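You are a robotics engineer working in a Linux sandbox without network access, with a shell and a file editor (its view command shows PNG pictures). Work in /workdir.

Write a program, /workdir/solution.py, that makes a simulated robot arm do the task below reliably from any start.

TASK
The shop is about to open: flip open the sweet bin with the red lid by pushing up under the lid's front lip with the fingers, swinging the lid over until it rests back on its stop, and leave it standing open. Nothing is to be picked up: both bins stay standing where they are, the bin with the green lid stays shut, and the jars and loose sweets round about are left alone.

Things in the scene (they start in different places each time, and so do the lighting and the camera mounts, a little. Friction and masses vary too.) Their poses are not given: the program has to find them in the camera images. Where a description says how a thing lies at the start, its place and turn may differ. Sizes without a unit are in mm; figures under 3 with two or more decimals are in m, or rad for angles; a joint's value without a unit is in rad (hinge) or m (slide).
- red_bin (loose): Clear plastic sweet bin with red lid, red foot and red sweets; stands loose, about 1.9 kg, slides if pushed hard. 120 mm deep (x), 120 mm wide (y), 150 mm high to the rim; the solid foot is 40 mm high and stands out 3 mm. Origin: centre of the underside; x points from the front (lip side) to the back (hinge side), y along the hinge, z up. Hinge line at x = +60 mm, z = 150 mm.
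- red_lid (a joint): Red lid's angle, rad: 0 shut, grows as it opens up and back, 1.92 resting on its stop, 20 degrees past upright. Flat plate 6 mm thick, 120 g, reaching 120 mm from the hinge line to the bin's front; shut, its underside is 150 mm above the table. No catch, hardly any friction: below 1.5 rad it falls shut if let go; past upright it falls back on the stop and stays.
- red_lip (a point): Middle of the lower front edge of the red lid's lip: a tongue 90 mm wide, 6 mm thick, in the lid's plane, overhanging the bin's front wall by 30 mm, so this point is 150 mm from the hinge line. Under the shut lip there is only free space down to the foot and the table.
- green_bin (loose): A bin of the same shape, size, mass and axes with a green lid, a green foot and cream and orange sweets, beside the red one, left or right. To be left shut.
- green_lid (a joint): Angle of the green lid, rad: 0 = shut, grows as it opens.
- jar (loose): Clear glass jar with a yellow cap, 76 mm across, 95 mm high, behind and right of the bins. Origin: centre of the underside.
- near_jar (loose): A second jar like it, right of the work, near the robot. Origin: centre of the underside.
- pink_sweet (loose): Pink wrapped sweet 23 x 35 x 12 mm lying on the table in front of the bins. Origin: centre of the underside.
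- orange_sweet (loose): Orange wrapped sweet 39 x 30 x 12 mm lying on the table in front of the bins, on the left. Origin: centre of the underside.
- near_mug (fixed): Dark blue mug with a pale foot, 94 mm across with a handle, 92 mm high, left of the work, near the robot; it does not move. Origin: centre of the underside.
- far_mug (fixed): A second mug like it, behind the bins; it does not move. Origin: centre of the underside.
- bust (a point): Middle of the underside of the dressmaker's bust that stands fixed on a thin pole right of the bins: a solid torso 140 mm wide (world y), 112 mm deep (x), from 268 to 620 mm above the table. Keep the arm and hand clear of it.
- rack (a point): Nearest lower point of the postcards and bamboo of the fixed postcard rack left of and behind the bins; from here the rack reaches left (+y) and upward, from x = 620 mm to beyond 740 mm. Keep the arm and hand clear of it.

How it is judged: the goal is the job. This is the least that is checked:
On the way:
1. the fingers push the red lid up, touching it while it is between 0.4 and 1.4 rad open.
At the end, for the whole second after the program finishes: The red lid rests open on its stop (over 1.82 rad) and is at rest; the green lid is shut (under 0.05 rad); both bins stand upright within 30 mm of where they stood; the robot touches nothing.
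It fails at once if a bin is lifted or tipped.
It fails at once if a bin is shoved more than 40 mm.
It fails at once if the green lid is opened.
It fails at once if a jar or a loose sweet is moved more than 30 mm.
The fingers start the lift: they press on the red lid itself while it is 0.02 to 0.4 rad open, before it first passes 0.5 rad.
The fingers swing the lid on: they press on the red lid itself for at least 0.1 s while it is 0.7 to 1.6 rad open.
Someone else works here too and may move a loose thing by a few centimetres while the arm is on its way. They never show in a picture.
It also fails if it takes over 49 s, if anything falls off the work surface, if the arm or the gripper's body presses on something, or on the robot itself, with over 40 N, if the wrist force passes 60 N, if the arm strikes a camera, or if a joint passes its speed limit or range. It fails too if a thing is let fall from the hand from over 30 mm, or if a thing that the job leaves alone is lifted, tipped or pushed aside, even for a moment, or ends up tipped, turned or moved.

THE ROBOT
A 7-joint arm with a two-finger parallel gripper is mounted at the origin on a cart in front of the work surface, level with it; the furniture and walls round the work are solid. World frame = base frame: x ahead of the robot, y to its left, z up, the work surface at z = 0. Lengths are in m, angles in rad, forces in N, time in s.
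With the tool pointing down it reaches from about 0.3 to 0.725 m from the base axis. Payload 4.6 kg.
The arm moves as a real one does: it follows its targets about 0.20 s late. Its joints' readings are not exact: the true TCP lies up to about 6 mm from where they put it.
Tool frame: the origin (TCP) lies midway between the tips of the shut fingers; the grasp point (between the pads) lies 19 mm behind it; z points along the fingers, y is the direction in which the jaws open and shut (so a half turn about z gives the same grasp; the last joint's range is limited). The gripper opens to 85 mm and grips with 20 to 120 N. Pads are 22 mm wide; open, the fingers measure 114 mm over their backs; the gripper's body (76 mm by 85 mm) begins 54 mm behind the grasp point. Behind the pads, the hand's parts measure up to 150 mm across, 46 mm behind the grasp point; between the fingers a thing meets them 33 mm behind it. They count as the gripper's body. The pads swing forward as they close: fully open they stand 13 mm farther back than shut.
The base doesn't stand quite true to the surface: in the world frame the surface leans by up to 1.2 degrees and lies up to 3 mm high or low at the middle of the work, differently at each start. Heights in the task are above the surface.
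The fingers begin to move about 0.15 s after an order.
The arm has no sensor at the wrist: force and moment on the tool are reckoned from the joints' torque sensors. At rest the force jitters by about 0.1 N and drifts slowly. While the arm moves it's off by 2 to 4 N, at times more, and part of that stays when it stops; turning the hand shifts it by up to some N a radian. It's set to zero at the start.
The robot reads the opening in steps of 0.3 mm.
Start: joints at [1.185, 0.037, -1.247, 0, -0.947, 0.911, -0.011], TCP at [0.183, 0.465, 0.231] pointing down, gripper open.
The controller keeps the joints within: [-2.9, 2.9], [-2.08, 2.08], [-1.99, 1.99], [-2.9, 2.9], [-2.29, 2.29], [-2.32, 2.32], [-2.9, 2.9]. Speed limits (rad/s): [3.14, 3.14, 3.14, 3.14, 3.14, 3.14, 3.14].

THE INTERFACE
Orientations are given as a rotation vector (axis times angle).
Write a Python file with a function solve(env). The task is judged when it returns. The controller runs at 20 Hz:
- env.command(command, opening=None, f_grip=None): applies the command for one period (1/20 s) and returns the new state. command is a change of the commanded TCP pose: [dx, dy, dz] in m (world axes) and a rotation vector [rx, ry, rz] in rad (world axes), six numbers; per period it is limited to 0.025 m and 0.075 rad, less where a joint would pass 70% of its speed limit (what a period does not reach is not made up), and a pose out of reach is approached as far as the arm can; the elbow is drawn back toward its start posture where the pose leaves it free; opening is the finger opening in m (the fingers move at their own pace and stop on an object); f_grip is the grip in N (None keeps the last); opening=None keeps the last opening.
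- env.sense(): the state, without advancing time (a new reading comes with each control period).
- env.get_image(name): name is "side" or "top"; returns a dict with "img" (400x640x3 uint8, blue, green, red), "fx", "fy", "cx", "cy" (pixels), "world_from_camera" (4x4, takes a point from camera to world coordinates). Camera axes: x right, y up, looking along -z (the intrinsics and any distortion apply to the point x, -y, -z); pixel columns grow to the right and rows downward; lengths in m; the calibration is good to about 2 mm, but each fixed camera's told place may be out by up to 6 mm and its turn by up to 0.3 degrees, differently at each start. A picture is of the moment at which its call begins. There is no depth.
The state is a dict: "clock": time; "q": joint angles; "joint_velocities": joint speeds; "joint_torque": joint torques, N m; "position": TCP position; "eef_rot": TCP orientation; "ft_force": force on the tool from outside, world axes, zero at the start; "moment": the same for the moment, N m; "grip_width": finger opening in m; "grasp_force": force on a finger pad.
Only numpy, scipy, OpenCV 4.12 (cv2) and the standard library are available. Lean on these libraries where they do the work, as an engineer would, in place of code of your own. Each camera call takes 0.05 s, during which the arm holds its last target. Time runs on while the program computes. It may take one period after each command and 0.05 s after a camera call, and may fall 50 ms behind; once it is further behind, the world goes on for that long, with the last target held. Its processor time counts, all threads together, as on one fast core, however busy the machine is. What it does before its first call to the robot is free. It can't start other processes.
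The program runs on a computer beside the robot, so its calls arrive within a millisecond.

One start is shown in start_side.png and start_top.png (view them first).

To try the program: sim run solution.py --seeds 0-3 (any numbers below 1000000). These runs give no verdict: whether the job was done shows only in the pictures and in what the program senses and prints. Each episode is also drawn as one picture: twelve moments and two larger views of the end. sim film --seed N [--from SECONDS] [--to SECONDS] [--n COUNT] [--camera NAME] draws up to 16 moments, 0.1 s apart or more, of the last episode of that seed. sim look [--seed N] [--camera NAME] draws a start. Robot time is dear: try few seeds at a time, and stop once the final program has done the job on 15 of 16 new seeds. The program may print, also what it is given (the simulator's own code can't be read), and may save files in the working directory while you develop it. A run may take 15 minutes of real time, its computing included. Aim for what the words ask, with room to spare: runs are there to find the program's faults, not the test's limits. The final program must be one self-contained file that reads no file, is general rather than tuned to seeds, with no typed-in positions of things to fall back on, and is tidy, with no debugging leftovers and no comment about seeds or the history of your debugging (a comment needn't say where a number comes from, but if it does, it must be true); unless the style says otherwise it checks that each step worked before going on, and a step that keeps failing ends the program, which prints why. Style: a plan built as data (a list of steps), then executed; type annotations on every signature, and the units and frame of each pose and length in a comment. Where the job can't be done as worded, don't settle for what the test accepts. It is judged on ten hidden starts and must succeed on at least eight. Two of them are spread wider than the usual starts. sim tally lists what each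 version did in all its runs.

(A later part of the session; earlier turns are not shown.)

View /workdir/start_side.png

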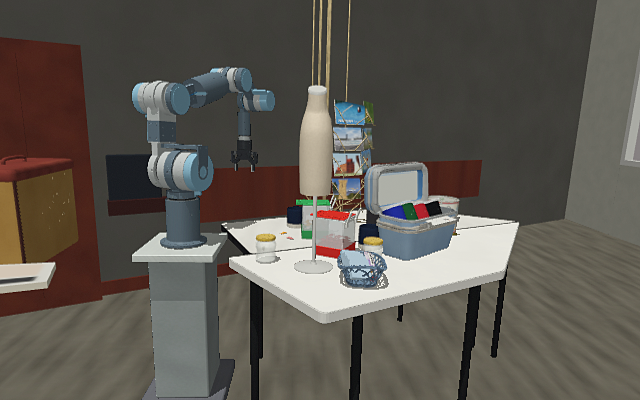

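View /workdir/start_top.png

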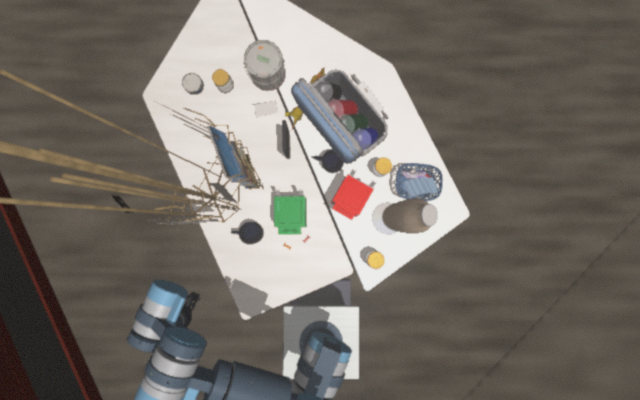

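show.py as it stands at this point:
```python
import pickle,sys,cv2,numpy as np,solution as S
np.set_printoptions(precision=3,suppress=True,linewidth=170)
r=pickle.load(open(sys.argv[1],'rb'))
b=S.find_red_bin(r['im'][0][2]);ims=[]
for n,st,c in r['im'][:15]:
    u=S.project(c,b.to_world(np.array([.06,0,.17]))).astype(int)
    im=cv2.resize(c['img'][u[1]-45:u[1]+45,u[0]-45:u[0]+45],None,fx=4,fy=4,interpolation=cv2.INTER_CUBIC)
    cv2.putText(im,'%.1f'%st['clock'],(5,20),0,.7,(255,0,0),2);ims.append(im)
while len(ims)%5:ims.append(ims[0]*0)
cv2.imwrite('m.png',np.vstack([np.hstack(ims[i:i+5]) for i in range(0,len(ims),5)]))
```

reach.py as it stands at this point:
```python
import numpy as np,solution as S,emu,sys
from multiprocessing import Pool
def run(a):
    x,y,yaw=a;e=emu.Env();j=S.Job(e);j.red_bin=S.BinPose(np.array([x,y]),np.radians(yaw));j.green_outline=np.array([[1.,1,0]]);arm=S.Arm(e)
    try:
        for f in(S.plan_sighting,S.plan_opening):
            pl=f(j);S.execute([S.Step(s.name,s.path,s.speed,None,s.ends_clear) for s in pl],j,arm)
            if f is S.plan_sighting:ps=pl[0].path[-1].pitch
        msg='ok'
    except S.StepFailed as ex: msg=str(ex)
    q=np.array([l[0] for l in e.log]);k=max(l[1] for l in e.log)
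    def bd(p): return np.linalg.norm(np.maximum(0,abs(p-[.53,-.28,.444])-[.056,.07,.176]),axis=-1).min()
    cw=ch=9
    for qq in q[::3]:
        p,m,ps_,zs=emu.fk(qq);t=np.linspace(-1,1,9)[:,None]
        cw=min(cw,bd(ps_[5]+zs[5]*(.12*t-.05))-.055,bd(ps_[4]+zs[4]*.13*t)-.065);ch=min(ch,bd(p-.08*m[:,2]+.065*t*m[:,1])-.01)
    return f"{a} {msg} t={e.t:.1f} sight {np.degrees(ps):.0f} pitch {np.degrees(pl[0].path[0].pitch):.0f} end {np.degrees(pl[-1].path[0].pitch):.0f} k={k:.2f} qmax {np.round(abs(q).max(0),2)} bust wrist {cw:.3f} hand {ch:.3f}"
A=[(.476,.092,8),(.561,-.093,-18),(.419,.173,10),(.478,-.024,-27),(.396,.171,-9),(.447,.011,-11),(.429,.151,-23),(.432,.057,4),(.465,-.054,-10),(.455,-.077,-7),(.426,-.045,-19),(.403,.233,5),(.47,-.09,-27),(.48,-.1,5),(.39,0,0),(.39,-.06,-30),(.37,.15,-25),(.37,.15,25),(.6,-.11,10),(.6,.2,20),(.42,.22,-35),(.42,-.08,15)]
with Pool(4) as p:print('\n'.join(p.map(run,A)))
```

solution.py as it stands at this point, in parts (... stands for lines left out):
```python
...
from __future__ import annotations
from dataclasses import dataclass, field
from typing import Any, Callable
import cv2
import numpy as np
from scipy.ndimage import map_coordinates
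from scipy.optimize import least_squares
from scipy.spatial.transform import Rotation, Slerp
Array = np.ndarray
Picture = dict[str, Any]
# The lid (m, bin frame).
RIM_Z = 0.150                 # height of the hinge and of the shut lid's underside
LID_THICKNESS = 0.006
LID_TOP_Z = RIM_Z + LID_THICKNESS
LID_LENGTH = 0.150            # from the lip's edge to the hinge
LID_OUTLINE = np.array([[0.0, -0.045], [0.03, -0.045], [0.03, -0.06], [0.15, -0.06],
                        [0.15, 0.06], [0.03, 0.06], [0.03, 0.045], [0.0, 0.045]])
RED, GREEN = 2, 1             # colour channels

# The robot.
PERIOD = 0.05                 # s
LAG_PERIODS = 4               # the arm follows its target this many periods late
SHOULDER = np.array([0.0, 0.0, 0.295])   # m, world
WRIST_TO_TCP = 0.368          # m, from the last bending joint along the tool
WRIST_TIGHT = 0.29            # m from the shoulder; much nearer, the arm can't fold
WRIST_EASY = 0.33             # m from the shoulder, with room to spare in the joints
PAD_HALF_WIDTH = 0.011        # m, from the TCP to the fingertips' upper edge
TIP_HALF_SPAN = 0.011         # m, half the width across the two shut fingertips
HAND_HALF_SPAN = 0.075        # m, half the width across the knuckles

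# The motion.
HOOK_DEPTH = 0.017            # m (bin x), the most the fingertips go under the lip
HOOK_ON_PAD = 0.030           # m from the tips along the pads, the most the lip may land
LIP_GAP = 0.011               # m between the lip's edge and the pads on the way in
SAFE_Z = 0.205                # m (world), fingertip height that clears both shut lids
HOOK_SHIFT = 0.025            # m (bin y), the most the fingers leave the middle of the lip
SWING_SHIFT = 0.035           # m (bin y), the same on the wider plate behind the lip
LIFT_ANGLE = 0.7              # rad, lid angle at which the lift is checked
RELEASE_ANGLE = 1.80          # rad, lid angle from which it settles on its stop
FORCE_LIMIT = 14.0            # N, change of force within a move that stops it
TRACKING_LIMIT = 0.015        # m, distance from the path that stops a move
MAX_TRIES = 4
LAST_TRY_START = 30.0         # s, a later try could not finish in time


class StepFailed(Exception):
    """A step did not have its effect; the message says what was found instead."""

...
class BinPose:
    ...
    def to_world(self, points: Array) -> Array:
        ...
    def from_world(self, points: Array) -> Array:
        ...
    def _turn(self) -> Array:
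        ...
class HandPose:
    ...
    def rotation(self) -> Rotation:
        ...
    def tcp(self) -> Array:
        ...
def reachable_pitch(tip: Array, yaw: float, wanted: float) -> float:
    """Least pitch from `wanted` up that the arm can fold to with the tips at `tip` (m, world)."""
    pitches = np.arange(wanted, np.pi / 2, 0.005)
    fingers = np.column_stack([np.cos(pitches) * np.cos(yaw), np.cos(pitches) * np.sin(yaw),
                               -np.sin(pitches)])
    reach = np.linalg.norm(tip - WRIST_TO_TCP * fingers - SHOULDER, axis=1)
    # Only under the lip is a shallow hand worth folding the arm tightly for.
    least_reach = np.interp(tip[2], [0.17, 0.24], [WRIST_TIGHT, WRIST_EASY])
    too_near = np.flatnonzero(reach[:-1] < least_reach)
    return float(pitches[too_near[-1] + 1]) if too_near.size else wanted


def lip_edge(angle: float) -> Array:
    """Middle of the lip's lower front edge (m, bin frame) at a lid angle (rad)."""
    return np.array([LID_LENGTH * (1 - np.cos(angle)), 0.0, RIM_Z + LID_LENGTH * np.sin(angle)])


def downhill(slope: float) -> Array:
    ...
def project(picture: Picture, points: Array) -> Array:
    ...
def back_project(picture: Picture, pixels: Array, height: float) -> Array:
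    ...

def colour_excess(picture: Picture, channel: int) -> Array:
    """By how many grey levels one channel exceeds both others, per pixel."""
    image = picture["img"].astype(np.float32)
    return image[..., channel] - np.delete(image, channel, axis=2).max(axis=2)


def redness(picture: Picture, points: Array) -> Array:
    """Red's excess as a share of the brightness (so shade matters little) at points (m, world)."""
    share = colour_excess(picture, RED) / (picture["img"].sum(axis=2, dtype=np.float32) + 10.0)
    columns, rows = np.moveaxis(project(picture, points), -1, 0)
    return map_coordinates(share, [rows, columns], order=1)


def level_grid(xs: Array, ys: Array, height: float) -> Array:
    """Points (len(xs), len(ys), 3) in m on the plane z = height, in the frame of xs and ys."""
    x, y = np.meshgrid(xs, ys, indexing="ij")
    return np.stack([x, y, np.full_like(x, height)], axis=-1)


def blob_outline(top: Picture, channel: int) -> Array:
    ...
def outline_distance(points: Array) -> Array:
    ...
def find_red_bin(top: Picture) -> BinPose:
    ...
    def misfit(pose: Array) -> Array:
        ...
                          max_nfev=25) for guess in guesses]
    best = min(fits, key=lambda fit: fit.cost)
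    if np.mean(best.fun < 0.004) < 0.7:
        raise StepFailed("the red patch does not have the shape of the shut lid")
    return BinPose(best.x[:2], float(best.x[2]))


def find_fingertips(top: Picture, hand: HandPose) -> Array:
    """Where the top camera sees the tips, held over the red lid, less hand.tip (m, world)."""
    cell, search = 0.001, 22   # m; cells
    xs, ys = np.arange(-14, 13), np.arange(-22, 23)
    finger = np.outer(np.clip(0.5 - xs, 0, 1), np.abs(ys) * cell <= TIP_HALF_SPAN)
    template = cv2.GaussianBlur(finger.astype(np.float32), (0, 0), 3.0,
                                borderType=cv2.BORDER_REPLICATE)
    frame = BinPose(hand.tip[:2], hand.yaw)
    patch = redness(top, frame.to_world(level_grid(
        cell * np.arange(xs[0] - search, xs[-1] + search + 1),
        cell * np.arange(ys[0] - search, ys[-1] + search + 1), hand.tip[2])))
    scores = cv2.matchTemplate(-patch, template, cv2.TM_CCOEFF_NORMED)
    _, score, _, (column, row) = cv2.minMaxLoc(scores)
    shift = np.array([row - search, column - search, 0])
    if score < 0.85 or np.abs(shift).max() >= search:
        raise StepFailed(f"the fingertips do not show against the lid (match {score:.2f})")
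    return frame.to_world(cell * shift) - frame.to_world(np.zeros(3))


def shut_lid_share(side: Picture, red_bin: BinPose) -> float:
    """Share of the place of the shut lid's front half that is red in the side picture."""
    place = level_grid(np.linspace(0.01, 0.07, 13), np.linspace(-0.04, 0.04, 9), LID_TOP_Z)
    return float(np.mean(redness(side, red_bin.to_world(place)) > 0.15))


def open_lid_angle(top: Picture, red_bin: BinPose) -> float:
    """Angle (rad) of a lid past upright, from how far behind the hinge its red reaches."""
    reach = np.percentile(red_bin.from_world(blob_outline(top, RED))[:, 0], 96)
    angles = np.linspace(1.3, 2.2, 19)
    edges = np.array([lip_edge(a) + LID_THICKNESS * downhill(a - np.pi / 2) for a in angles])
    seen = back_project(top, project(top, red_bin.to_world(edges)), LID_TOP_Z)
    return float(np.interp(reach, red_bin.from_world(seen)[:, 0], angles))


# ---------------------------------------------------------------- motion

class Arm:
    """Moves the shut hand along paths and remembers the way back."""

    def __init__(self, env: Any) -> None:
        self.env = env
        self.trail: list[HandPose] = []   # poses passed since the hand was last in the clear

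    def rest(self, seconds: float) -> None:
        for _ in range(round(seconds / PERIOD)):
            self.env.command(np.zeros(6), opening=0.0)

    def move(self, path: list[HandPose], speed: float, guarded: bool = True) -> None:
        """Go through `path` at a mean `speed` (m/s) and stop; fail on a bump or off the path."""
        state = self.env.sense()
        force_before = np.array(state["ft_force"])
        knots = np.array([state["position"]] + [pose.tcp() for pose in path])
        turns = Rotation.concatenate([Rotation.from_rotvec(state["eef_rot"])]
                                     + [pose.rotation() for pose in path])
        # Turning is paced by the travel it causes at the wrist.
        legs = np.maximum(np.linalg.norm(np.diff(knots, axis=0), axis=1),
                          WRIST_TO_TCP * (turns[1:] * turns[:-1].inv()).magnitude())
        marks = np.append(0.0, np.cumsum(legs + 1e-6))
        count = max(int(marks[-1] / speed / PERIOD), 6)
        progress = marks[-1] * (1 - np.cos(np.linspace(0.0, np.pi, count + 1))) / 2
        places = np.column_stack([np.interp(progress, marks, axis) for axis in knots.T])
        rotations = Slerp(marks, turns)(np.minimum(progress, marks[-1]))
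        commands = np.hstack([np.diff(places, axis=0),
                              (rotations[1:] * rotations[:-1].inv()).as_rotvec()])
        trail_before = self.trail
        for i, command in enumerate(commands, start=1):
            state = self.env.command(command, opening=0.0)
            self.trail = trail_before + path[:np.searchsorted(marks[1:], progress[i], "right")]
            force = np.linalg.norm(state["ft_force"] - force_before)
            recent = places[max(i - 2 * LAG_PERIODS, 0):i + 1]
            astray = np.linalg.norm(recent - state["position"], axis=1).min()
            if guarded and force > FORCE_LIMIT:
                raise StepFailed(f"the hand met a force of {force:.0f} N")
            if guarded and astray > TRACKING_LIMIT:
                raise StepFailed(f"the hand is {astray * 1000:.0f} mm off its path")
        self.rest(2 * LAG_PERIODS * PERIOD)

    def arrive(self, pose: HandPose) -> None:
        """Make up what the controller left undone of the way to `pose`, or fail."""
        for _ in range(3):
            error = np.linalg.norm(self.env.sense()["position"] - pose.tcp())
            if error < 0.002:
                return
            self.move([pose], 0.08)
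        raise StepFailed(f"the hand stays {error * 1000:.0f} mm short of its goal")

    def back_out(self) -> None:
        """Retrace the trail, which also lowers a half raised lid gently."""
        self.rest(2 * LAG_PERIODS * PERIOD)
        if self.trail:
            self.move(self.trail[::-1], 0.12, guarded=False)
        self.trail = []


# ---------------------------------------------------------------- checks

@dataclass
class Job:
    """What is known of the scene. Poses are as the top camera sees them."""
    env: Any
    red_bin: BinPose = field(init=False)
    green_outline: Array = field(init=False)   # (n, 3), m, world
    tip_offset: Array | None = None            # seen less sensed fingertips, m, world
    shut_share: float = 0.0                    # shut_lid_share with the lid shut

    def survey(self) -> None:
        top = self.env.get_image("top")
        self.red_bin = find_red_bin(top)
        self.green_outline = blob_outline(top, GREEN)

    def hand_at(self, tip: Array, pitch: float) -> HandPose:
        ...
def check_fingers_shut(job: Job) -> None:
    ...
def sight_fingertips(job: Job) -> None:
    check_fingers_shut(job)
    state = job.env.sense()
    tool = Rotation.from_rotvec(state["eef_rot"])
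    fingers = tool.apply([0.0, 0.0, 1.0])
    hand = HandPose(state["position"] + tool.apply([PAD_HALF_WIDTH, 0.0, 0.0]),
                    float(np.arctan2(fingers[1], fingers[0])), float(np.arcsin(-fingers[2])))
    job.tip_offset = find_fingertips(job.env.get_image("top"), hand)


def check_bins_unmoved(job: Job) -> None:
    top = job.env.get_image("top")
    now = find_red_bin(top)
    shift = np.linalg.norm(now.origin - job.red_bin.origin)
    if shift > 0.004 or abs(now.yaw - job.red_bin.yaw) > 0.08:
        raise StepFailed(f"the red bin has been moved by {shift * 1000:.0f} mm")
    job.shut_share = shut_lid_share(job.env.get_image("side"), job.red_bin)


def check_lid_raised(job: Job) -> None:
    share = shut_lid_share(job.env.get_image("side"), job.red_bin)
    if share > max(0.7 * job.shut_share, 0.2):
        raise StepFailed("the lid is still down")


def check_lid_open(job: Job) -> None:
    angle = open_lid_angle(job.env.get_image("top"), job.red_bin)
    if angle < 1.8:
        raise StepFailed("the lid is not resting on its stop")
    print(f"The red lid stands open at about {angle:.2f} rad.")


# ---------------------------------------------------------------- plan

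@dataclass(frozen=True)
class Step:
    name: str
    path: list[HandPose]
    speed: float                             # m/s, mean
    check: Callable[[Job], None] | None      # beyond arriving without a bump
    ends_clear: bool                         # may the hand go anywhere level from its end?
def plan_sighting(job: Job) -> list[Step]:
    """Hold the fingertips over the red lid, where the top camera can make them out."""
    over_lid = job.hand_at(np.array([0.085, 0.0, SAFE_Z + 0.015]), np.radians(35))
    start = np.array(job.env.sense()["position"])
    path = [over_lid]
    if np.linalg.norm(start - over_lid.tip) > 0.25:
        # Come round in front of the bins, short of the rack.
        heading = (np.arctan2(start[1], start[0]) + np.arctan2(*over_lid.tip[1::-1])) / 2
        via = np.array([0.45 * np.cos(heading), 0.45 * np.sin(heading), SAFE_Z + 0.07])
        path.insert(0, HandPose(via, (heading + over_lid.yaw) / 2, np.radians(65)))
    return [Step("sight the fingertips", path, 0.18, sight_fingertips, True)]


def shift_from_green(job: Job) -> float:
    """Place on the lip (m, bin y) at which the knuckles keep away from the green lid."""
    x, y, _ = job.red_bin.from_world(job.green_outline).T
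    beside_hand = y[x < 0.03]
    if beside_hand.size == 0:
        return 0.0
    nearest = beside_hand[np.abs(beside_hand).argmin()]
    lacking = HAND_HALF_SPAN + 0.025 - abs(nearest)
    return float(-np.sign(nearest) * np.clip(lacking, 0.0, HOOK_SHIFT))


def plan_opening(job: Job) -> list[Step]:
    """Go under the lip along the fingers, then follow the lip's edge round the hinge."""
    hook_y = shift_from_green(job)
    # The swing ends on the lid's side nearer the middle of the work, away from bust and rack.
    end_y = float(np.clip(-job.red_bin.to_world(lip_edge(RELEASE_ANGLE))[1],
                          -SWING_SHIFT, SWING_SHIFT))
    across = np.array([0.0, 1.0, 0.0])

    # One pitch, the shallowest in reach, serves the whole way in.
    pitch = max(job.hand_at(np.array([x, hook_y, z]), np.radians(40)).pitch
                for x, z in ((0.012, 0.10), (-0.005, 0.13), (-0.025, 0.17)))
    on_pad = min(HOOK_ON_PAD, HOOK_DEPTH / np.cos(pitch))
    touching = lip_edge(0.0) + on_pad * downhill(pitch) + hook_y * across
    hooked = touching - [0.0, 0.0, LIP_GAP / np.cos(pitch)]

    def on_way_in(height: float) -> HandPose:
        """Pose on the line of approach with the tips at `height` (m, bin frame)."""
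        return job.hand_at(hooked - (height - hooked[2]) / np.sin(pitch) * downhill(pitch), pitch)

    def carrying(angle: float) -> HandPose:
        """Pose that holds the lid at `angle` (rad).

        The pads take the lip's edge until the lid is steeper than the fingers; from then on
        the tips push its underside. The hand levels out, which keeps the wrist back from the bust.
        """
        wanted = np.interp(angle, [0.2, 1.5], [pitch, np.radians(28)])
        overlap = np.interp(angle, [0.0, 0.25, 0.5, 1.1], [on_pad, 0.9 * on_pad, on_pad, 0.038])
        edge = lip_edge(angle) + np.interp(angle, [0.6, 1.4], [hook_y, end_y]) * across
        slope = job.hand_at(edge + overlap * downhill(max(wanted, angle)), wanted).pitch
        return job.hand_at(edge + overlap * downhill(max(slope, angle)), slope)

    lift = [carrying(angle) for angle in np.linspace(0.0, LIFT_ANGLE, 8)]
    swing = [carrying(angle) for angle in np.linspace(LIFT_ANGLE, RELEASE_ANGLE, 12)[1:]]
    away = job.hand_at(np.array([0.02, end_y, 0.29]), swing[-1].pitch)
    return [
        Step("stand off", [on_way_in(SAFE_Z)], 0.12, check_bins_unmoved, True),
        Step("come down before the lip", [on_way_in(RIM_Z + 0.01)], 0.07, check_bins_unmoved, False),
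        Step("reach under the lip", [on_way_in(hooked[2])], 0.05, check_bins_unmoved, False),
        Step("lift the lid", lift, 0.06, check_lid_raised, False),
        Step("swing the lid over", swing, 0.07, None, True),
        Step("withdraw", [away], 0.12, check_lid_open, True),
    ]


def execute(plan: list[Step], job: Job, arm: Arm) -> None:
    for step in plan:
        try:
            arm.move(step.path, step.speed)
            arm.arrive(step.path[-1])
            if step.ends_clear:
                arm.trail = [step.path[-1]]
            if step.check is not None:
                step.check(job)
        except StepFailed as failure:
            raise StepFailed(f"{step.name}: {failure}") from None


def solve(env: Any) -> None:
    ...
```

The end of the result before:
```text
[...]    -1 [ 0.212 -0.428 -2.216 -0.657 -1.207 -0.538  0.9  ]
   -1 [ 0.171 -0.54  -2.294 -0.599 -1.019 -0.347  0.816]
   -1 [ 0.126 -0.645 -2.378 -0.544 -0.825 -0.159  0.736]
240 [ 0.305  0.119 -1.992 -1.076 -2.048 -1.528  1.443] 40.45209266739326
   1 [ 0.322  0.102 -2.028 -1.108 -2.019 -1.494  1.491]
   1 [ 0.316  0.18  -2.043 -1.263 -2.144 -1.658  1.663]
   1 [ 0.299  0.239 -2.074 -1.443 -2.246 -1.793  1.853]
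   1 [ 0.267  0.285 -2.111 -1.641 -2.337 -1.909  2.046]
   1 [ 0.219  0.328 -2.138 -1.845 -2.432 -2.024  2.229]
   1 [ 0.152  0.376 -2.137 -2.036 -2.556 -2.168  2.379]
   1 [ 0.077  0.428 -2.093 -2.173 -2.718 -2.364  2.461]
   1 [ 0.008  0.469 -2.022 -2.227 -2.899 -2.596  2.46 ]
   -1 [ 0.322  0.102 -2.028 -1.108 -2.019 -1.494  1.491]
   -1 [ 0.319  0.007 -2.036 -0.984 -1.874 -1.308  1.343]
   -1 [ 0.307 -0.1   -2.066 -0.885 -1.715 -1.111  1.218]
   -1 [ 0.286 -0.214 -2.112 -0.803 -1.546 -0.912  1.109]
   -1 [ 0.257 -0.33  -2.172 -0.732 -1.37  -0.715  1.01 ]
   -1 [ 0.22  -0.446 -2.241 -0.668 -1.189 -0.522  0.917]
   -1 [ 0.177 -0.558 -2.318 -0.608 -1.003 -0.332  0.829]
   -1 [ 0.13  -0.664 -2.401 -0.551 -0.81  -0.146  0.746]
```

```bash
cd /workdir; python3 - <<'E'
import re
s=open('solution.py').read()
def between(a,b,new):
    global s
    i=s.index(a);j=s.index(b,i);s=s[:i]+new+s[j:]
between("WRIST_TIGHT =","PAD_HALF_WIDTH =","""# The arm can fold behind the hand if the line of the fingers passes the shoulder by either
# of these distances (m): overhead, or, for a hand turned well sideways, in any direction.
FOLD_OVERHEAD = 0.275
FOLD_ANYWHERE = 0.315
""")
between("    reach = np.linalg.norm(tip - WRIST","def lip_edge","""    ray = tip - SHOULDER
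    anywhere = np.linalg.norm(np.cross(fingers, ray), axis=1)
    overhead = np.hypot(*ray[:2]) * np.sin(pitches) + ray[2] * np.cos(pitches)
    cramped = np.flatnonzero(((overhead < FOLD_OVERHEAD) & (anywhere < FOLD_ANYWHERE))[:-1])
    return float(pitches[cramped[-1] + 1]) if cramped.size else wanted


""")
between("def redness(","def level_grid",'''def sample(image: Array, picture: Picture, points: Array) -> Array:
    """Values of `image`, which is aligned with `picture`, at points (..., 3) in m, world."""
    columns, rows = np.moveaxis(project(picture, points), -1, 0)
    return map_coordinates(image, [rows, columns], order=1)


''')
s=s.replace('''    patch = redness(top, frame''','''    # As a share of the brightness, the lid's red is much the same in the hand's shadow.
    redness = colour_excess(top, RED) / (top["img"].sum(axis=2, dtype=np.float32) + 10.0)
    patch = sample(redness, top, frame''')
between("def shut_lid_share","# ---------------------------------------------------------------- motion",'''def red_at_shut_lid(side: Picture, red_bin: BinPose) -> float:
    """Mean excess of red (grey levels) where the side camera sees the shut lid's front half."""
    place = level_grid(np.linspace(0.01, 0.07, 13), np.linspace(-0.04, 0.04, 9), LID_TOP_Z)
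    return float(sample(colour_excess(side, RED), side, red_bin.to_world(place)).clip(0).mean())


def open_lid_angle(top: Picture, red_bin: BinPose) -> float:
    """Angle (rad) of a lid past upright, from how far behind the hinge its red reaches."""
    angles = np.arange(1.66, 2.2, 0.005)
    edges = np.array([lip_edge(a) + LID_THICKNESS * downhill(a - np.pi / 2) for a in angles])
    widths = np.outer(np.linspace(-0.025, 0.025, 7), ACROSS)
    red = sample(colour_excess(top, RED), top, red_bin.to_world(edges[:, None] + widths)).mean(1)
    peak = int(red.argmax())
    if red[peak] < 20.0:
        raise StepFailed("no open lid shows behind the hinge")
    return float(angles[peak + np.argmax(red[peak:] < red[peak] / 2)])


''')
s=s.replace("RED, GREEN = 2, 1 ","ACROSS = np.array([0.0, 1.0, 0.0])   # along the hinge\nRED, GREEN = 2, 1 ")
s=s.replace("    across = np.array([0.0, 1.0, 0.0])\n","").replace("* across","* ACROSS")
s=s.replace("""    shut_share: float = 0.0                    # shut_lid_share with the lid shut
""","""    hook_y: float = field(init=False)          # m, bin y, where the fingers take the lip
    red_when_shut: float = 0.0                 # red_at_shut_lid just before the lift
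""").replace("    green_outline: Array = field(init=False)   # (n, 3), m, world\n","")
s=s.replace("""    tip_offset: Array | None = None            # seen less sensed fingertips, m, world
    hook_y: float = field(init=False)          # m, bin y, where the fingers take the lip
""","""    hook_y: float = field(init=False)          # m, bin y, where the fingers take the lip
    tip_offset: Array | None = None            # seen less sensed fingertips, m, world
""")
s=s.replace("self.green_outline = blob_outline(top, GREEN)","self.hook_y = shift_from_green(top, self.red_bin)")
between("def shift_from_green","def plan_opening","")
s=s.replace("def find_fingertips",'''def shift_from_green(top: Picture, red_bin: BinPose) -> float:
    """Place on the lip (m, bin y) at which the knuckles keep away from the green lid."""
    x, y, _ = red_bin.from_world(blob_outline(top, GREEN)).T
    beside_hand = y[x < 0.03]
    if beside_hand.size == 0:
        return 0.0
    nearest = beside_hand[np.abs(beside_hand).argmin()]
    lacking = HAND_HALF_SPAN + 0.025 - abs(nearest)
    return float(-np.sign(nearest) * np.clip(lacking, 0.0, HOOK_SHIFT))


def find_fingertips''')
s=s.replace("hook_y = shift_from_green(job)","hook_y = job.hook_y")
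between("    job.shut_share = shut","def check_lid_open",'''    if abs(shift_from_green(top, now)) > abs(job.hook_y) + 0.008:
        raise StepFailed("the green bin has been moved toward the hand's way")


def check_ready_to_lift(job: Job) -> None:
    check_bins_unmoved(job)
    job.red_when_shut = red_at_shut_lid(job.env.get_image("side"), job.red_bin)


def check_lid_raised(job: Job) -> None:
    red = red_at_shut_lid(job.env.get_image("side"), job.red_bin)
    if red > max(0.7 * job.red_when_shut, 30.0):
        raise StepFailed("the lid is still down")


''')
s=s.replace('''    if angle < 1.8:
        raise StepFailed("the lid is not resting on its stop")''','''    if angle < 1.82:
        raise StepFailed(f"the lid stands at {angle:.2f} rad, short of its stop")''')
s=s.replace("    ends_clear: bool                         # may the hand go anywhere level from its end?","    retrace: bool                            # close to the lid: on failure, leave as it came")
between("    start = np.array(job.env.sense()","def plan_opening",'''    before_lid = job.hand_at(np.array([-0.05, 0.0, SAFE_Z + 0.015]), np.radians(45))
    start = np.array(job.env.sense()["position"])
    way = [before_lid]
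    if np.linalg.norm(start - before_lid.tip) > 0.2:
        # Come round the base in an arc, short of the rack.
        heading = (np.arctan2(start[1], start[0]) + np.arctan2(*before_lid.tip[1::-1])) / 2
        via = np.array([0.45 * np.cos(heading), 0.45 * np.sin(heading), SAFE_Z + 0.06])
        way.insert(0, HandPose(via, (heading + before_lid.yaw) / 2, np.radians(70)))
    return [
        Step("come before the bin", way, 0.18, check_bins_unmoved, False),
        Step("sight the fingertips", [over_lid], 0.12, sight_fingertips, True),
    ]


''')
between("    pitch = max(job.hand_at","    on_pad =","    pitch = job.hand_at(np.array([0.015, hook_y, 0.105]), np.radians(42)).pitch\n")
s=s.replace("np.array([0.02, end_y, 0.29])","np.array([-0.02, end_y, 0.29])")
between('        Step("stand off"',"def solve",'''        Step("stand off", [on_way_in(SAFE_Z)], 0.12, check_bins_unmoved, False),
        Step("come down before the lip", [on_way_in(RIM_Z + 0.01)], 0.07, check_bins_unmoved, True),
        Step("reach under the lip", [on_way_in(hooked[2])], 0.05, check_ready_to_lift, True),
        Step("lift the lid", lift, 0.06, check_lid_raised, True),
        Step("swing the lid over", swing, 0.07, None, True),
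        Step("withdraw", [away], 0.12, check_lid_open, False),
    ]


def execute(plan: list[Step], job: Job, arm: Arm) -> None:
    for step in plan:
        try:
            try:
                arm.move(step.path, step.speed)
                arm.arrive(step.path[-1])
            finally:
                if not step.retrace:
                    arm.trail = [sensed_hand(job.env)]
            if step.check is not None:
                step.check(job)
        except StepFailed as failure:
            raise StepFailed(f"{step.name}: {failure}") from None


''')
between("    state = job.env.sense()\n    tool =","def check_bins_unmoved",'''    hand = sensed_hand(job.env)
    job.tip_offset = find_fingertips(job.env.get_image("top"), hand)


''')
s=s.replace("class Arm:",'''def sensed_hand(env: Any) -> HandPose:
    """The hand's pose by the arm's own readings."""
    state = env.sense()
    tool = Rotation.from_rotvec(state["eef_rot"])
    heading, fingers = tool.apply([[1.0, 0.0, 0.0], [0.0, 0.0, 1.0]])
    forward = heading + fingers
    return HandPose(state["position"] + PAD_HALF_WIDTH * heading,
                    float(np.arctan2(forward[1], forward[0])),
                    float(np.arctan2(-fingers[2], heading[2] if False else np.hypot(*fingers[:2]))))


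class Arm:''').replace("heading[2] if False else ","").replace("heading, fingers = tool","upper_side, fingers = tool").replace("forward = heading + fingers","forward = upper_side + fingers").replace("PAD_HALF_WIDTH * heading","PAD_HALF_WIDTH * upper_side")
# simpler trail handling
between("            try:\n                arm.move(step.path","            if step.check is not","""            if not step.retrace:
                arm.trail = None
            elif arm.trail is None:
                arm.trail = [sensed_hand(job.env)]
            arm.move(step.path, step.speed)
            arm.arrive(step.path[-1])
""")
s=s.replace("self.trail: list[HandPose] = []   # poses passed since the hand was last in the clear","self.trail: list[HandPose] | None = None   # poses passed close to the lid, if any")
s=s.replace("""            self.trail = trail_before + path[:np.searchsorted(marks[1:], progress[i], "right")]
""","""            if trail_before is not None:
                self.trail = trail_before + path[:np.searchsorted(marks[1:], progress[i], "right")]
""").replace("guarded=False)\n        self.trail = []","guarded=False)\n        self.trail = None")
s=s.replace("MAX_TRIES = 4","MAX_TRIES = 5")
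open('solution.py','w').write(s)
r=open('reach.py').read().replace("j.green_outline=np.array([[1.,1,0]])","j.hook_y=0.").replace("ends_clear","retrace").replace("ps=pl[0]","ps=pl[1]").replace("pl[0].path[0].pitch","pl[2].path[0].pitch").replace("def run(a):","def run(a):\n    emu.LIM[2]=1.97;emu.LIM[4]=2.25")
open('reach.py','w').write(r)
d=open('devtail.py').read().replace("shut_lid_share","red_at_shut_lid");open('devtail.py','w').write(d)
E
OMP_NUM_THREADS=1 python3 reach.py
python3 - <<'E'
import pickle,numpy as np,solution as S
r=pickle.load(open('data/r1799215573.37_1461.pkl','rb'));b=S.find_red_bin(r['im'][0][2])
for n,st,c in r['im']:
    try:print(n,round(st['clock'],1),S.red_at_shut_lid(c,b) if n=='side' else S.open_lid_angle(c,b))
    except S.StepFailed as e:print(e)
E
```

```text
(0.476, 0.092, 8) ok t=16.2 sight 36 pitch 52 end 37 k=0.81 qmax [1.18 0.86 1.97 0.32 2.03 1.01 0.4 ] bust wrist 0.120 hand 0.189
(0.561, -0.093, -18) ok t=17.4 sight 35 pitch 45 end 30 k=0.57 qmax [1.18 0.78 1.97 0.98 2.15 1.24 1.28] bust wrist 0.038 hand 0.042
(0.419, 0.173, 10) ok t=15.8 sight 39 pitch 55 end 41 k=0.80 qmax [1.18 0.84 1.97 0.8  2.18 1.2  0.99] bust wrist 0.205 hand 0.277
(0.478, -0.024, -27) ok t=17.0 sight 36 pitch 53 end 32 k=0.52 qmax [1.18 0.76 1.97 1.15 2.12 0.91 1.64] bust wrist 0.143 hand 0.104
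(0.396, 0.171, -9) ok t=16.3 sight 38 pitch 57 end 45 k=0.60 qmax [1.5  0.75 1.97 1.06 2.02 0.91 1.58] bust wrist 0.304 hand 0.256
(0.447, 0.011, -11) ok t=16.7 sight 39 pitch 56 end 40 k=0.58 qmax [1.18 0.85 1.97 1.04 2.21 1.17 1.33] bust wrist 0.143 hand 0.146
(0.429, 0.151, -23) ok t=16.9 sight 35 pitch 42 end 31 k=0.38 qmax [1.56 0.61 1.97 1.14 1.97 0.91 1.91] bust wrist 0.344 hand 0.220
(0.432, 0.057, 4) ok t=16.3 sight 40 pitch 57 end 42 k=0.61 qmax [1.18 0.96 1.97 0.28 1.98 1.06 0.43] bust wrist 0.152 hand 0.160
(0.465, -0.054, -10) ok t=16.9 sight 37 pitch 53 end 38 k=0.67 qmax [1.18 0.88 1.97 0.84 2.25 1.12 1.  ] bust wrist 0.100 hand 0.080
(0.455, -0.077, -7) ok t=16.9 sight 38 pitch 54 end 39 k=0.60 qmax [1.18 0.91 1.97 0.31 1.98 1.04 0.45] bust wrist 0.116 hand 0.058
(0.426, -0.045, -19) ok t=17.1 sight 41 pitch 58 end 42 k=0.66 qmax [1.18 0.87 1.97 1.03 2.1  1.15 1.34] bust wrist 0.147 hand 0.094
(0.403, 0.233, 5) ok t=15.8 sight 37 pitch 54 end 40 k=0.61 qmax [1.49 0.77 1.97 1.07 2.05 0.95 1.42] bust wrist 0.326 hand 0.338
(0.47, -0.09, -27) ok t=17.3 sight 37 pitch 53 end 37 k=0.55 qmax [1.18 0.81 1.97 1.13 2.1  1.07 1.45] bust wrist 0.113 hand 0.038
(0.48, -0.1, 5) ok t=16.9 sight 36 pitch 51 end 37 k=0.75 qmax [1.18 0.91 1.97 1.04 2.25 1.03 1.28] bust wrist 0.097 hand 0.035
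(0.39, 0, 0) ok t=16.8 sight 44 pitch 64 end 49 k=0.75 qmax [1.18 1.13 1.97 0.16 1.99 1.04 0.42] bust wrist 0.142 hand 0.135
(0.39, -0.06, -30) ok t=17.5 sight 44 pitch 63 end 45 k=0.70 qmax [1.18 0.88 1.97 1.   2.07 0.91 1.4 ] bust wrist 0.147 hand 0.064
(0.37, 0.15, -25) ok t=16.8 sight 35 pitch 53 end 47 k=0.66 qmax [1.51 0.64 1.97 1.12 2.18 0.91 1.84] bust wrist 0.377 hand 0.224
(0.37, 0.15, 25) ok t=15.9 sight 43 pitch 62 end 47 k=0.69 qmax [1.18 0.97 1.97 0.73 2.09 1.18 0.91] bust wrist 0.151 hand 0.260
(0.6, -0.11, 10) ok t=17.2 sight 35 pitch 42 end 29 k=0.61 qmax [1.18 0.79 1.97 1.05 1.9  0.91 1.42] bust wrist 0.036 hand 0.006
(0.6, 0.2, 20) ok t=16.2 sight 35 pitch 42 end 28 k=0.68 qmax [1.18 0.71 1.97 0.75 1.68 0.94 0.88] bust wrist 0.107 hand 0.273
(0.42, 0.22, -35) ok t=17.2 sight 35 pitch 42 end 28 k=0.39 qmax [1.53 0.41 1.97 1.07 1.17 0.91 1.99] bust wrist 0.436 hand 0.282
(0.42, -0.08, 15) ok t=16.8 sight 41 pitch 58 end 45 k=0.79 qmax [1.36 0.94 1.97 0.99 2.05 0.91 1.35] bust wrist 0.117 hand 0.065
no open lid shows behind the hinge
no open lid shows behind the hinge
no open lid shows behind the hinge
side 5.5 137.85626220703125
no open lid shows behind the hinge
side 6.8 138.03944396972656
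no open lid shows behind the hinge
side 8.5 138.17352294921875
side 11.1 25.279926300048828
top 15.1 1.934999999999994
top 16.2 1.934999999999994
top 16.7 1.934999999999994
top 17.1 1.934999999999994
top 17.6 1.934999999999994
side 17.6 25.301233291625977
```

```bash
cd /workdir; cat > touch.py <<'E'

def _touch(job,d,n,label,expect):
    env=job.env;p0=env.sense()['position'].copy();L=[];k=0
    for i in range(n):
        s=env.command(np.r_[d*.0005,0,0,0]);k+=1;L.append(((s['position']-p0)@d,-s['ft_force']@d))
        if i>12 and np.mean([l[1] for l in L[-2:]])-np.median([l[1] for l in L[6:]])>3.5:break
    L=np.array(L);print(label,'expect %.1f'%(expect*1e3),' '.join('%.1f:%.1f'%(a*1e3,b) for a,b in L[-9:]),'base %.1f'%np.median(L[6:,1]))
    for i in range(8):env.command(np.r_[-d*.0005*k/8,0,0,0])
    for i in range(8):env.command(np.zeros(6))
_s=sight_fingertips
def sight_fingertips(job):
    _s(job)
    for i in range(10):job.env.command([0,0,-.003,0,0,0])
    for i in range(8):job.env.command(np.zeros(6))
    h=sensed_hand(job.env);_touch(job,np.array([0,0,-1.]),70,'top',h.tip[2]-.022*np.cos(h.pitch)-.156)
    for i in range(10):job.env.command([0,0,.003,0,0,0])
    for i in range(8):job.env.command(np.zeros(6))
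_c=check_ready_to_lift
def check_ready_to_lift(job):
    _c(job);h=sensed_hand(job.env);y=job.red_bin.yaw;print('pitch',np.degrees(h.pitch))
    _touch(job,np.array([np.cos(y),np.sin(y),0]),48,'wall',.03-job.red_bin.from_world(h.tip+job.tip_offset)[0])
E
cat solution.py devtail.py touch.py > devt.py; sim run devt.py --seeds 0,3,8,12 || sim run devt.py --seeds 2-5
```

```text
seed 0: ran (26.3 s)
  peaks (forces smoothed over 0.04 s; joint_speed as a share of its limit): {'wrist_N': 18.85, 'joint_speed': 0.33}
  printed:
    0.1 find_red_bin ([0.5611, -0.0933], -17.7)
    4.7 find_red_bin ([0.5612, -0.0926], -17.9)
    6.2 find_fingertips [-0.0003, -0.0041, 0.0]
    top expect 16.5 16.5:3.2 17.0:3.6 17.5:3.8 18.0:3.0 18.5:3.1 19.0:3.4 19.5:3.9 19.9:9.6 20.0:15.1 base 3.3
    12.8 find_red_bin ([0.5612, -0.0927], -17.9)
    14.1 find_red_bin ([0.5611, -0.0932], -17.7)
    15.8 find_red_bin ([0.5609, -0.0926], -18.0)
    15.8 red_at_shut_lid 157.97
    pitch 44.849644497691536
    wall expect 12.8 8.6:-2.2 9.0:-2.1 9.4:-1.9 9.9:-2.1 10.5:-1.8 11.0:-2.0 11.5:-1.4 12.0:4.0 12.3:5.1 base -2.1
    20.6 red_at_shut_lid 0.0
    The red lid stands open at about 1.92 rad.
    /workdir/data/r1799215837.17_1629.pkl
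seed 3: ran (26.8 s)
  peaks (forces smoothed over 0.04 s; joint_speed as a share of its limit): {'wrist_N': 5.99, 'joint_speed': 0.47}
  printed:
    0.1 find_red_bin ([0.4189, 0.1732], 9.9)
    3.0 find_red_bin ([0.4189, 0.1732], 10.0)
    4.6 find_fingertips [-0.0014, -0.0094, 0.0]
    top expect 18.8 21.5:-2.0 21.9:-1.8 22.3:-1.5 22.6:-1.4 23.0:-1.2 23.3:-1.6 23.7:-1.4 24.1:-1.3 24.4:-1.4 base -0.6
    13.1 find_red_bin ([0.4188, 0.1732], 9.9)
    14.2 find_red_bin ([0.4189, 0.1732], 9.9)
    16.0 find_red_bin ([0.4181, 0.1734], 9.7)
    16.1 red_at_shut_lid 88.15
    pitch 54.60733681539797
    wall expect 12.9 9.1:2.0 9.6:1.2 10.2:0.2 10.8:0.3 11.2:2.0 11.6:2.8 12.1:2.1 12.5:7.0 12.8:6.5 base 2.9
    20.9 red_at_shut_lid 26.35
    The red lid stands open at about 1.91 rad.
    /workdir/data/r1799215838.94_1634.pkl
seed 8: ran (28.5 s)
  peaks (forces smoothed over 0.04 s; joint_speed as a share of its limit): {'wrist_N': 14.65, 'joint_speed': 0.46}
  printed:
    0.1 find_red_bin ([0.4472, 0.0109], -10.8)
    4.0 find_red_bin ([0.4473, 0.011], -10.9)
    5.5 find_fingertips [-0.0041, -0.0053, 0.0]
    top expect 19.5 20.8:-2.7 21.2:-2.5 21.6:-2.8 21.9:-3.8 22.3:-3.6 22.7:-3.1 23.0:-2.7 23.3:3.9 23.5:10.7 base -2.5
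    13.8 find_red_bin ([0.4483, 0.0113], -11.0)
    15.1 find_red_bin ([0.4483, 0.0113], -11.1)
    16.8 find_red_bin ([0.4473, 0.0114], -11.0)
    16.9 red_at_shut_lid 123.17
    pitch 55.466518889721904
    wall expect 12.9 18.0:6.4 18.6:6.1 19.1:6.1 19.6:6.0 20.1:6.0 20.6:6.2 21.1:6.1 21.6:6.1 22.1:6.5 base 4.6
    22.6 red_at_shut_lid 19.5
    The red lid stands open at about 2.02 rad.
    /workdir/data/r1799215840.92_1631.pkl
seed 12: ran (27.6 s)
  peaks (forces smoothed over 0.04 s; joint_speed as a share of its limit): {'wrist_N': 11.42, 'joint_speed': 0.46}
  printed:
    0.1 find_red_bin ([0.4308, 0.1698], 6.8)
    3.1 find_red_bin ([0.4308, 0.1701], 6.6)
    4.7 find_fingertips [-0.0012, 0.0019, 0.0]
    top expect 18.4 21.5:-0.4 21.9:0.0 22.3:0.1 22.6:0.0 23.0:0.1 23.4:0.3 23.7:0.2 24.1:1.1 24.4:9.5 base 0.6
    13.1 find_red_bin ([0.4314, 0.1701], 6.7)
    14.3 find_red_bin ([0.4314, 0.1701], 6.8)
    16.0 find_red_bin ([0.4308, 0.1699], 6.8)
    16.1 red_at_shut_lid 142.28
    pitch 54.034396200589015
    wall expect 12.9 18.1:5.8 18.6:6.3 19.1:5.6 19.6:6.4 20.1:6.1 20.6:5.8 21.1:5.7 21.6:5.3 22.1:5.8 base 5.4
    21.8 red_at_shut_lid 15.69
    The red lid stands open at about 2.01 rad.
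    /workdir/data/r1799215839.41_1630.pkl
seed 0 drawn, picture: /workdir/pics/film_25_0.png
seed 3 drawn, picture: /workdir/pics/film_25_3.png
seed 8 drawn, picture: /workdir/pics/film_25_8.png
seed 12 drawn, picture: /workdir/pics/film_25_12.png
4 run
```

```bash
cd /workdir; python3 - <<'E'
import pickle,numpy as np
for f in('r1799215840.92_1631','r1799215839.41_1630'):
    r=pickle.load(open(f'data/{f}.pkl','rb'));print(f)
E
cat >> devtail.py <<'E'
E
python3 - <<'E'
import pickle,numpy as np
for f,t0,y in(('r1799215840.92_1631',16.85,-11),('r1799215839.41_1630',16.05,6.8)):
    r=pickle.load(open(f'/workdir/data/{f}.pkl','rb'));d=np.array([np.cos(np.radians(y)),np.sin(np.radians(y)),0])
    L=[s for c,s in r['s'] if t0<s['clock']<t0+3.3]
    print(' '.join('%.1f:%.1f'%((s['position']-L[0]['position'])@d*1e3,-s['ft_force']@d) for s in L))
E
python3 show.py data/r1799215840.92_1631.pkl
```

View /workdir/m.png

```text
r1799215840.92_1631
r1799215839.41_1630
0.0:2.0 0.0:1.8 0.1:2.2 0.2:1.9 0.7:1.9 1.3:1.9 1.8:2.2 2.3:2.0 2.7:2.1 3.2:1.6 3.7:1.7 4.2:2.2 4.7:2.3 5.2:2.4 5.7:2.8 6.1:2.9 6.6:3.8 7.0:4.8 7.4:4.9 7.9:4.1 8.4:3.7 9.0:2.6 9.7:2.1 10.2:3.4 10.6:3.6 11.0:3.6 11.5:5.4 11.9:5.3 12.4:5.0 12.9:5.0 13.5:4.5 14.0:4.4 14.5:4.6 15.0:4.7 15.5:4.6 16.0:4.9 16.5:4.8 17.0:5.3 17.5:5.9 18.0:6.4 18.5:6.2 19.0:6.1 19.5:6.0 20.1:6.0 20.6:6.2 21.1:6.1 21.6:6.1 22.1:6.5 22.6:5.8 22.7:5.8 22.5:2.5 21.5:1.9 19.5:2.3 17.0:0.4 14.3:1.0 11.5:2.1 8.6:2.6 5.8:2.0 3.8:1.5 2.5:2.1 1.6:2.8 1.1:2.6 0.7:2.8 0.5:3.3 0.3:3.1 0.2:3.0
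0.0:2.9 0.0:2.7 0.1:2.1 0.2:1.6 0.7:0.7 1.3:1.1 1.8:1.7 2.3:1.5 2.8:1.5 3.2:1.4 3.7:1.5 4.2:3.1 4.5:3.2 4.9:2.9 5.4:5.0 5.8:5.2 6.3:4.7 6.9:4.5 7.5:5.0 8.0:5.0 8.5:5.0 9.0:5.4 9.6:5.1 10.1:5.6 10.6:5.9 11.1:5.7 11.6:5.7 12.1:6.0 12.6:5.4 13.1:5.0 13.6:5.0 14.1:5.3 14.6:5.5 15.1:5.7 15.6:5.5 16.1:6.0 16.6:6.0 17.1:6.1 17.6:5.9 18.1:5.8 18.6:6.3 19.1:5.6 19.6:6.4 20.1:6.1 20.6:5.8 21.1:5.7 21.6:5.3 22.1:5.8 22.6:5.7 22.8:6.1 22.5:2.1 21.3:0.9 19.3:-1.0 16.9:-0.4 14.2:0.2 11.4:0.5 8.5:1.1 5.8:0.3 3.8:-0.0 2.5:0.8 1.6:1.0 1.0:0.3 0.7:0.2 0.4:0.2 0.3:0.3
```

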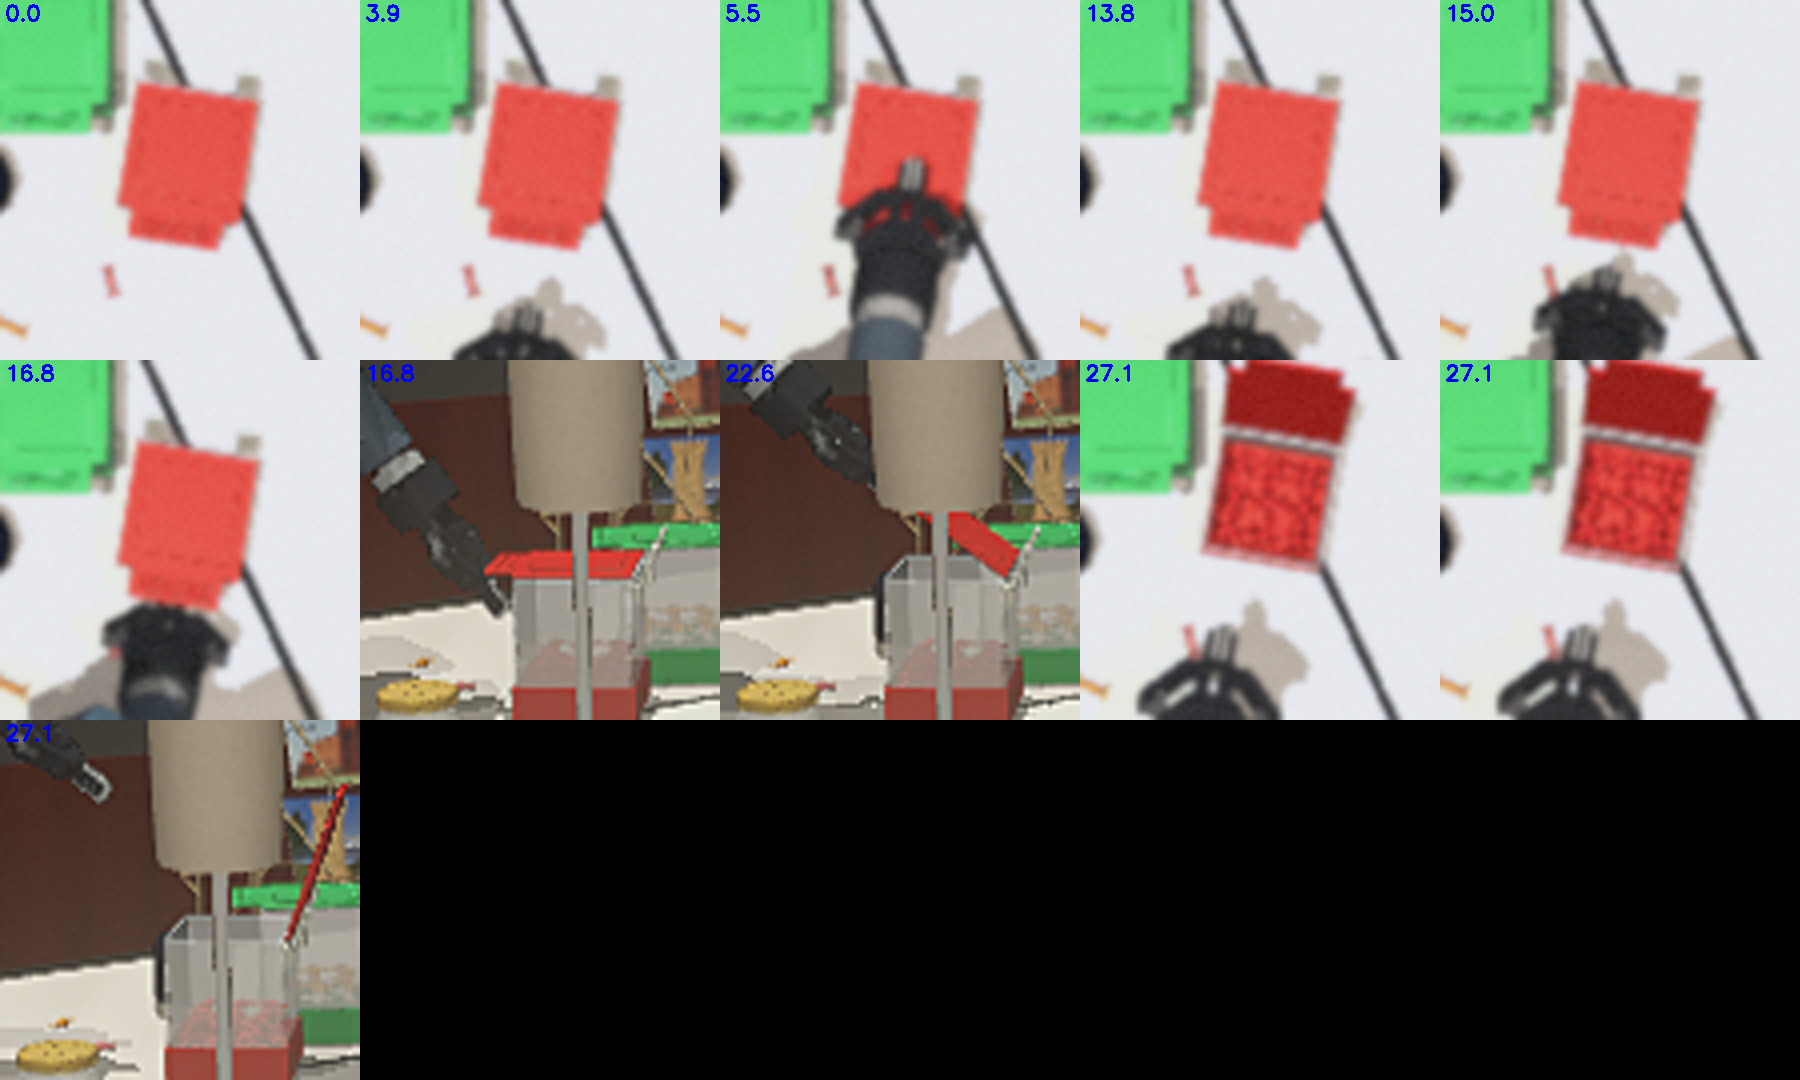

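```bash
cd /workdir; sed -i 's/^HOOK_DEPTH = 0.017/HOOK_DEPTH = 0.015/; s/^LIP_GAP = 0.011/LIP_GAP = 0.013/' solution.py; mkdir -p old; mv data/r* old/; cat solution.py devtail.py > dev.py; sim run dev.py --seeds 20-27 | grep -v drawn
```

```text
seed 20: ran (18.05 s)
  peaks (forces smoothed over 0.04 s; joint_speed as a share of its limit): {'wrist_N': 1.4, 'joint_speed': 0.31}
  printed:
    0.1 find_red_bin ([0.4073, 0.2067], -4.0)
    3.5 find_red_bin ([0.4073, 0.2067], -4.0)
    5.0 find_fingertips [-0.0036, -0.0088, 0.0]
    6.7 find_red_bin ([0.4073, 0.2067], -4.0)
    7.9 find_red_bin ([0.4072, 0.2067], -4.0)
    9.6 find_red_bin ([0.4068, 0.2066], -3.9)
    9.7 red_at_shut_lid 106.34
    12.2 red_at_shut_lid 37.32
    The red lid stands open at about 1.90 rad.
    /workdir/data/r1799215904.87_1752.pkl
seed 21: ran (18.8 s)
  peaks (forces smoothed over 0.04 s; joint_speed as a share of its limit): {'wrist_N': 1.5, 'joint_speed': 0.35}
  printed:
    0.1 find_red_bin ([0.4589, -0.0714], -9.1)
    4.2 find_red_bin ([0.4589, -0.0712], -9.1)
    5.8 find_fingertips [0.0005, 0.003, 0.0]
    7.4 find_red_bin ([0.4589, -0.0713], -9.0)
    8.6 find_red_bin ([0.4588, -0.0713], -9.0)
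    10.3 find_red_bin ([0.4587, -0.0711], -9.2)
    10.4 red_at_shut_lid 148.32
    13.0 red_at_shut_lid 0.17
    The red lid stands open at about 1.94 rad.
    /workdir/data/r1799215905.55_1754.pkl
seed 22: ran (18.1 s)
  peaks (forces smoothed over 0.04 s; joint_speed as a share of its limit): {'wrist_N': 1.12, 'joint_speed': 0.48}
  printed:
    0.1 find_red_bin ([0.4943, 0.1122], -3.3)
    3.5 find_red_bin ([0.4943, 0.1122], -3.4)
    5.1 find_fingertips [-0.0023, -0.0049, 0.0]
    6.8 find_red_bin ([0.4942, 0.1122], -3.3)
    8.0 find_red_bin ([0.4942, 0.1121], -3.3)
    9.7 find_red_bin ([0.4936, 0.1126], -3.6)
    9.8 red_at_shut_lid 98.95
    12.3 red_at_shut_lid 6.2
    The red lid stands open at about 1.91 rad.
    /workdir/data/r1799215909.80_1756.pkl
seed 23: ran (19.1 s)
  peaks (forces smoothed over 0.04 s; joint_speed as a share of its limit): {'wrist_N': 2.35, 'joint_speed': 0.32}
  printed:
    0.1 find_red_bin ([0.4366, -0.0868], -16.9)
    4.4 find_red_bin ([0.4366, -0.087], -16.8)
    6.0 find_fingertips [-0.0027, -0.0054, 0.0]
    7.5 find_red_bin ([0.4366, -0.0866], -17.0)
    8.8 find_red_bin ([0.4365, -0.087], -16.8)
    10.5 find_red_bin ([0.4365, -0.0867], -17.0)
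    10.6 red_at_shut_lid 159.47
    13.2 red_at_shut_lid 0.0
    The red lid stands open at about 1.91 rad.
    /workdir/data/r1799215907.77_1753.pkl
seed 24: ran (18.3 s)
  peaks (forces smoothed over 0.04 s; joint_speed as a share of its limit): {'wrist_N': 1.77, 'joint_speed': 0.32}
  printed:
    0.1 find_red_bin ([0.4981, 0.1292], -10.6)
    3.8 find_red_bin ([0.498, 0.1291], -10.6)
    5.3 find_fingertips [-0.0071, 0.0054, 0.0]
    7.0 find_red_bin ([0.498, 0.129], -10.5)
    8.2 find_red_bin ([0.498, 0.1291], -10.6)
    9.9 find_red_bin ([0.4978, 0.1292], -10.6)
    9.9 red_at_shut_lid 90.46
    12.5 red_at_shut_lid 15.76
    The red lid stands open at about 1.91 rad.
    /workdir/data/r1799215930.95_1784.pkl
seed 25: ran (18.8 s)
  peaks (forces smoothed over 0.04 s; joint_speed as a share of its limit): {'wrist_N': 2.05, 'joint_speed': 0.33}
  printed:
    0.1 find_red_bin ([0.4405, -0.0553], -11.0)
    4.2 find_red_bin ([0.4405, -0.0556], -11.0)
    5.8 find_fingertips [-0.0072, -0.0057, 0.0]
    7.3 find_red_bin ([0.4406, -0.0555], -11.0)
    8.5 find_red_bin ([0.4408, -0.0544], -11.4)
    10.2 find_red_bin ([0.4406, -0.0551], -10.9)
    10.3 red_at_shut_lid 116.69
    12.9 red_at_shut_lid 5.29
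    The red lid stands open at about 1.94 rad.
    /workdir/data/r1799215932.09_1787.pkl
seed 26: ran (18.3 s)
  peaks (forces smoothed over 0.04 s; joint_speed as a share of its limit): {'wrist_N': 1.66, 'joint_speed': 0.38}
  printed:
    0.1 find_red_bin ([0.4565, 0.0289], -2.4)
    3.8 find_red_bin ([0.4565, 0.029], -2.5)
    5.3 find_fingertips [-0.007, -0.0007, 0.0]
    6.9 find_red_bin ([0.4565, 0.029], -2.5)
    8.1 find_red_bin ([0.4559, 0.0289], -2.4)
    9.8 find_red_bin ([0.4558, 0.029], -2.5)
    9.9 red_at_shut_lid 133.24
    12.5 red_at_shut_lid 0.0
    The red lid stands open at about 1.92 rad.
    /workdir/data/r1799215932.92_1801.pkl
seed 27: ran (18.1 s)
  peaks (forces smoothed over 0.04 s; joint_speed as a share of its limit): {'wrist_N': 1.83, 'joint_speed': 0.48}
  printed:
    0.1 find_red_bin ([0.5176, 0.1236], 3.8)
    3.5 find_red_bin ([0.5176, 0.1236], 3.8)
    5.0 find_fingertips [0.0024, -0.0059, 0.0]
    6.8 find_red_bin ([0.5176, 0.1236], 3.8)
    8.1 find_red_bin ([0.5176, 0.1237], 3.8)
    9.8 find_red_bin ([0.5176, 0.1234], 4.0)
    9.8 red_at_shut_lid 128.08
    12.3 red_at_shut_lid 6.93
    The red lid stands open at about 1.92 rad.
    /workdir/data/r1799215933.78_1804.pkl
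8 run
```

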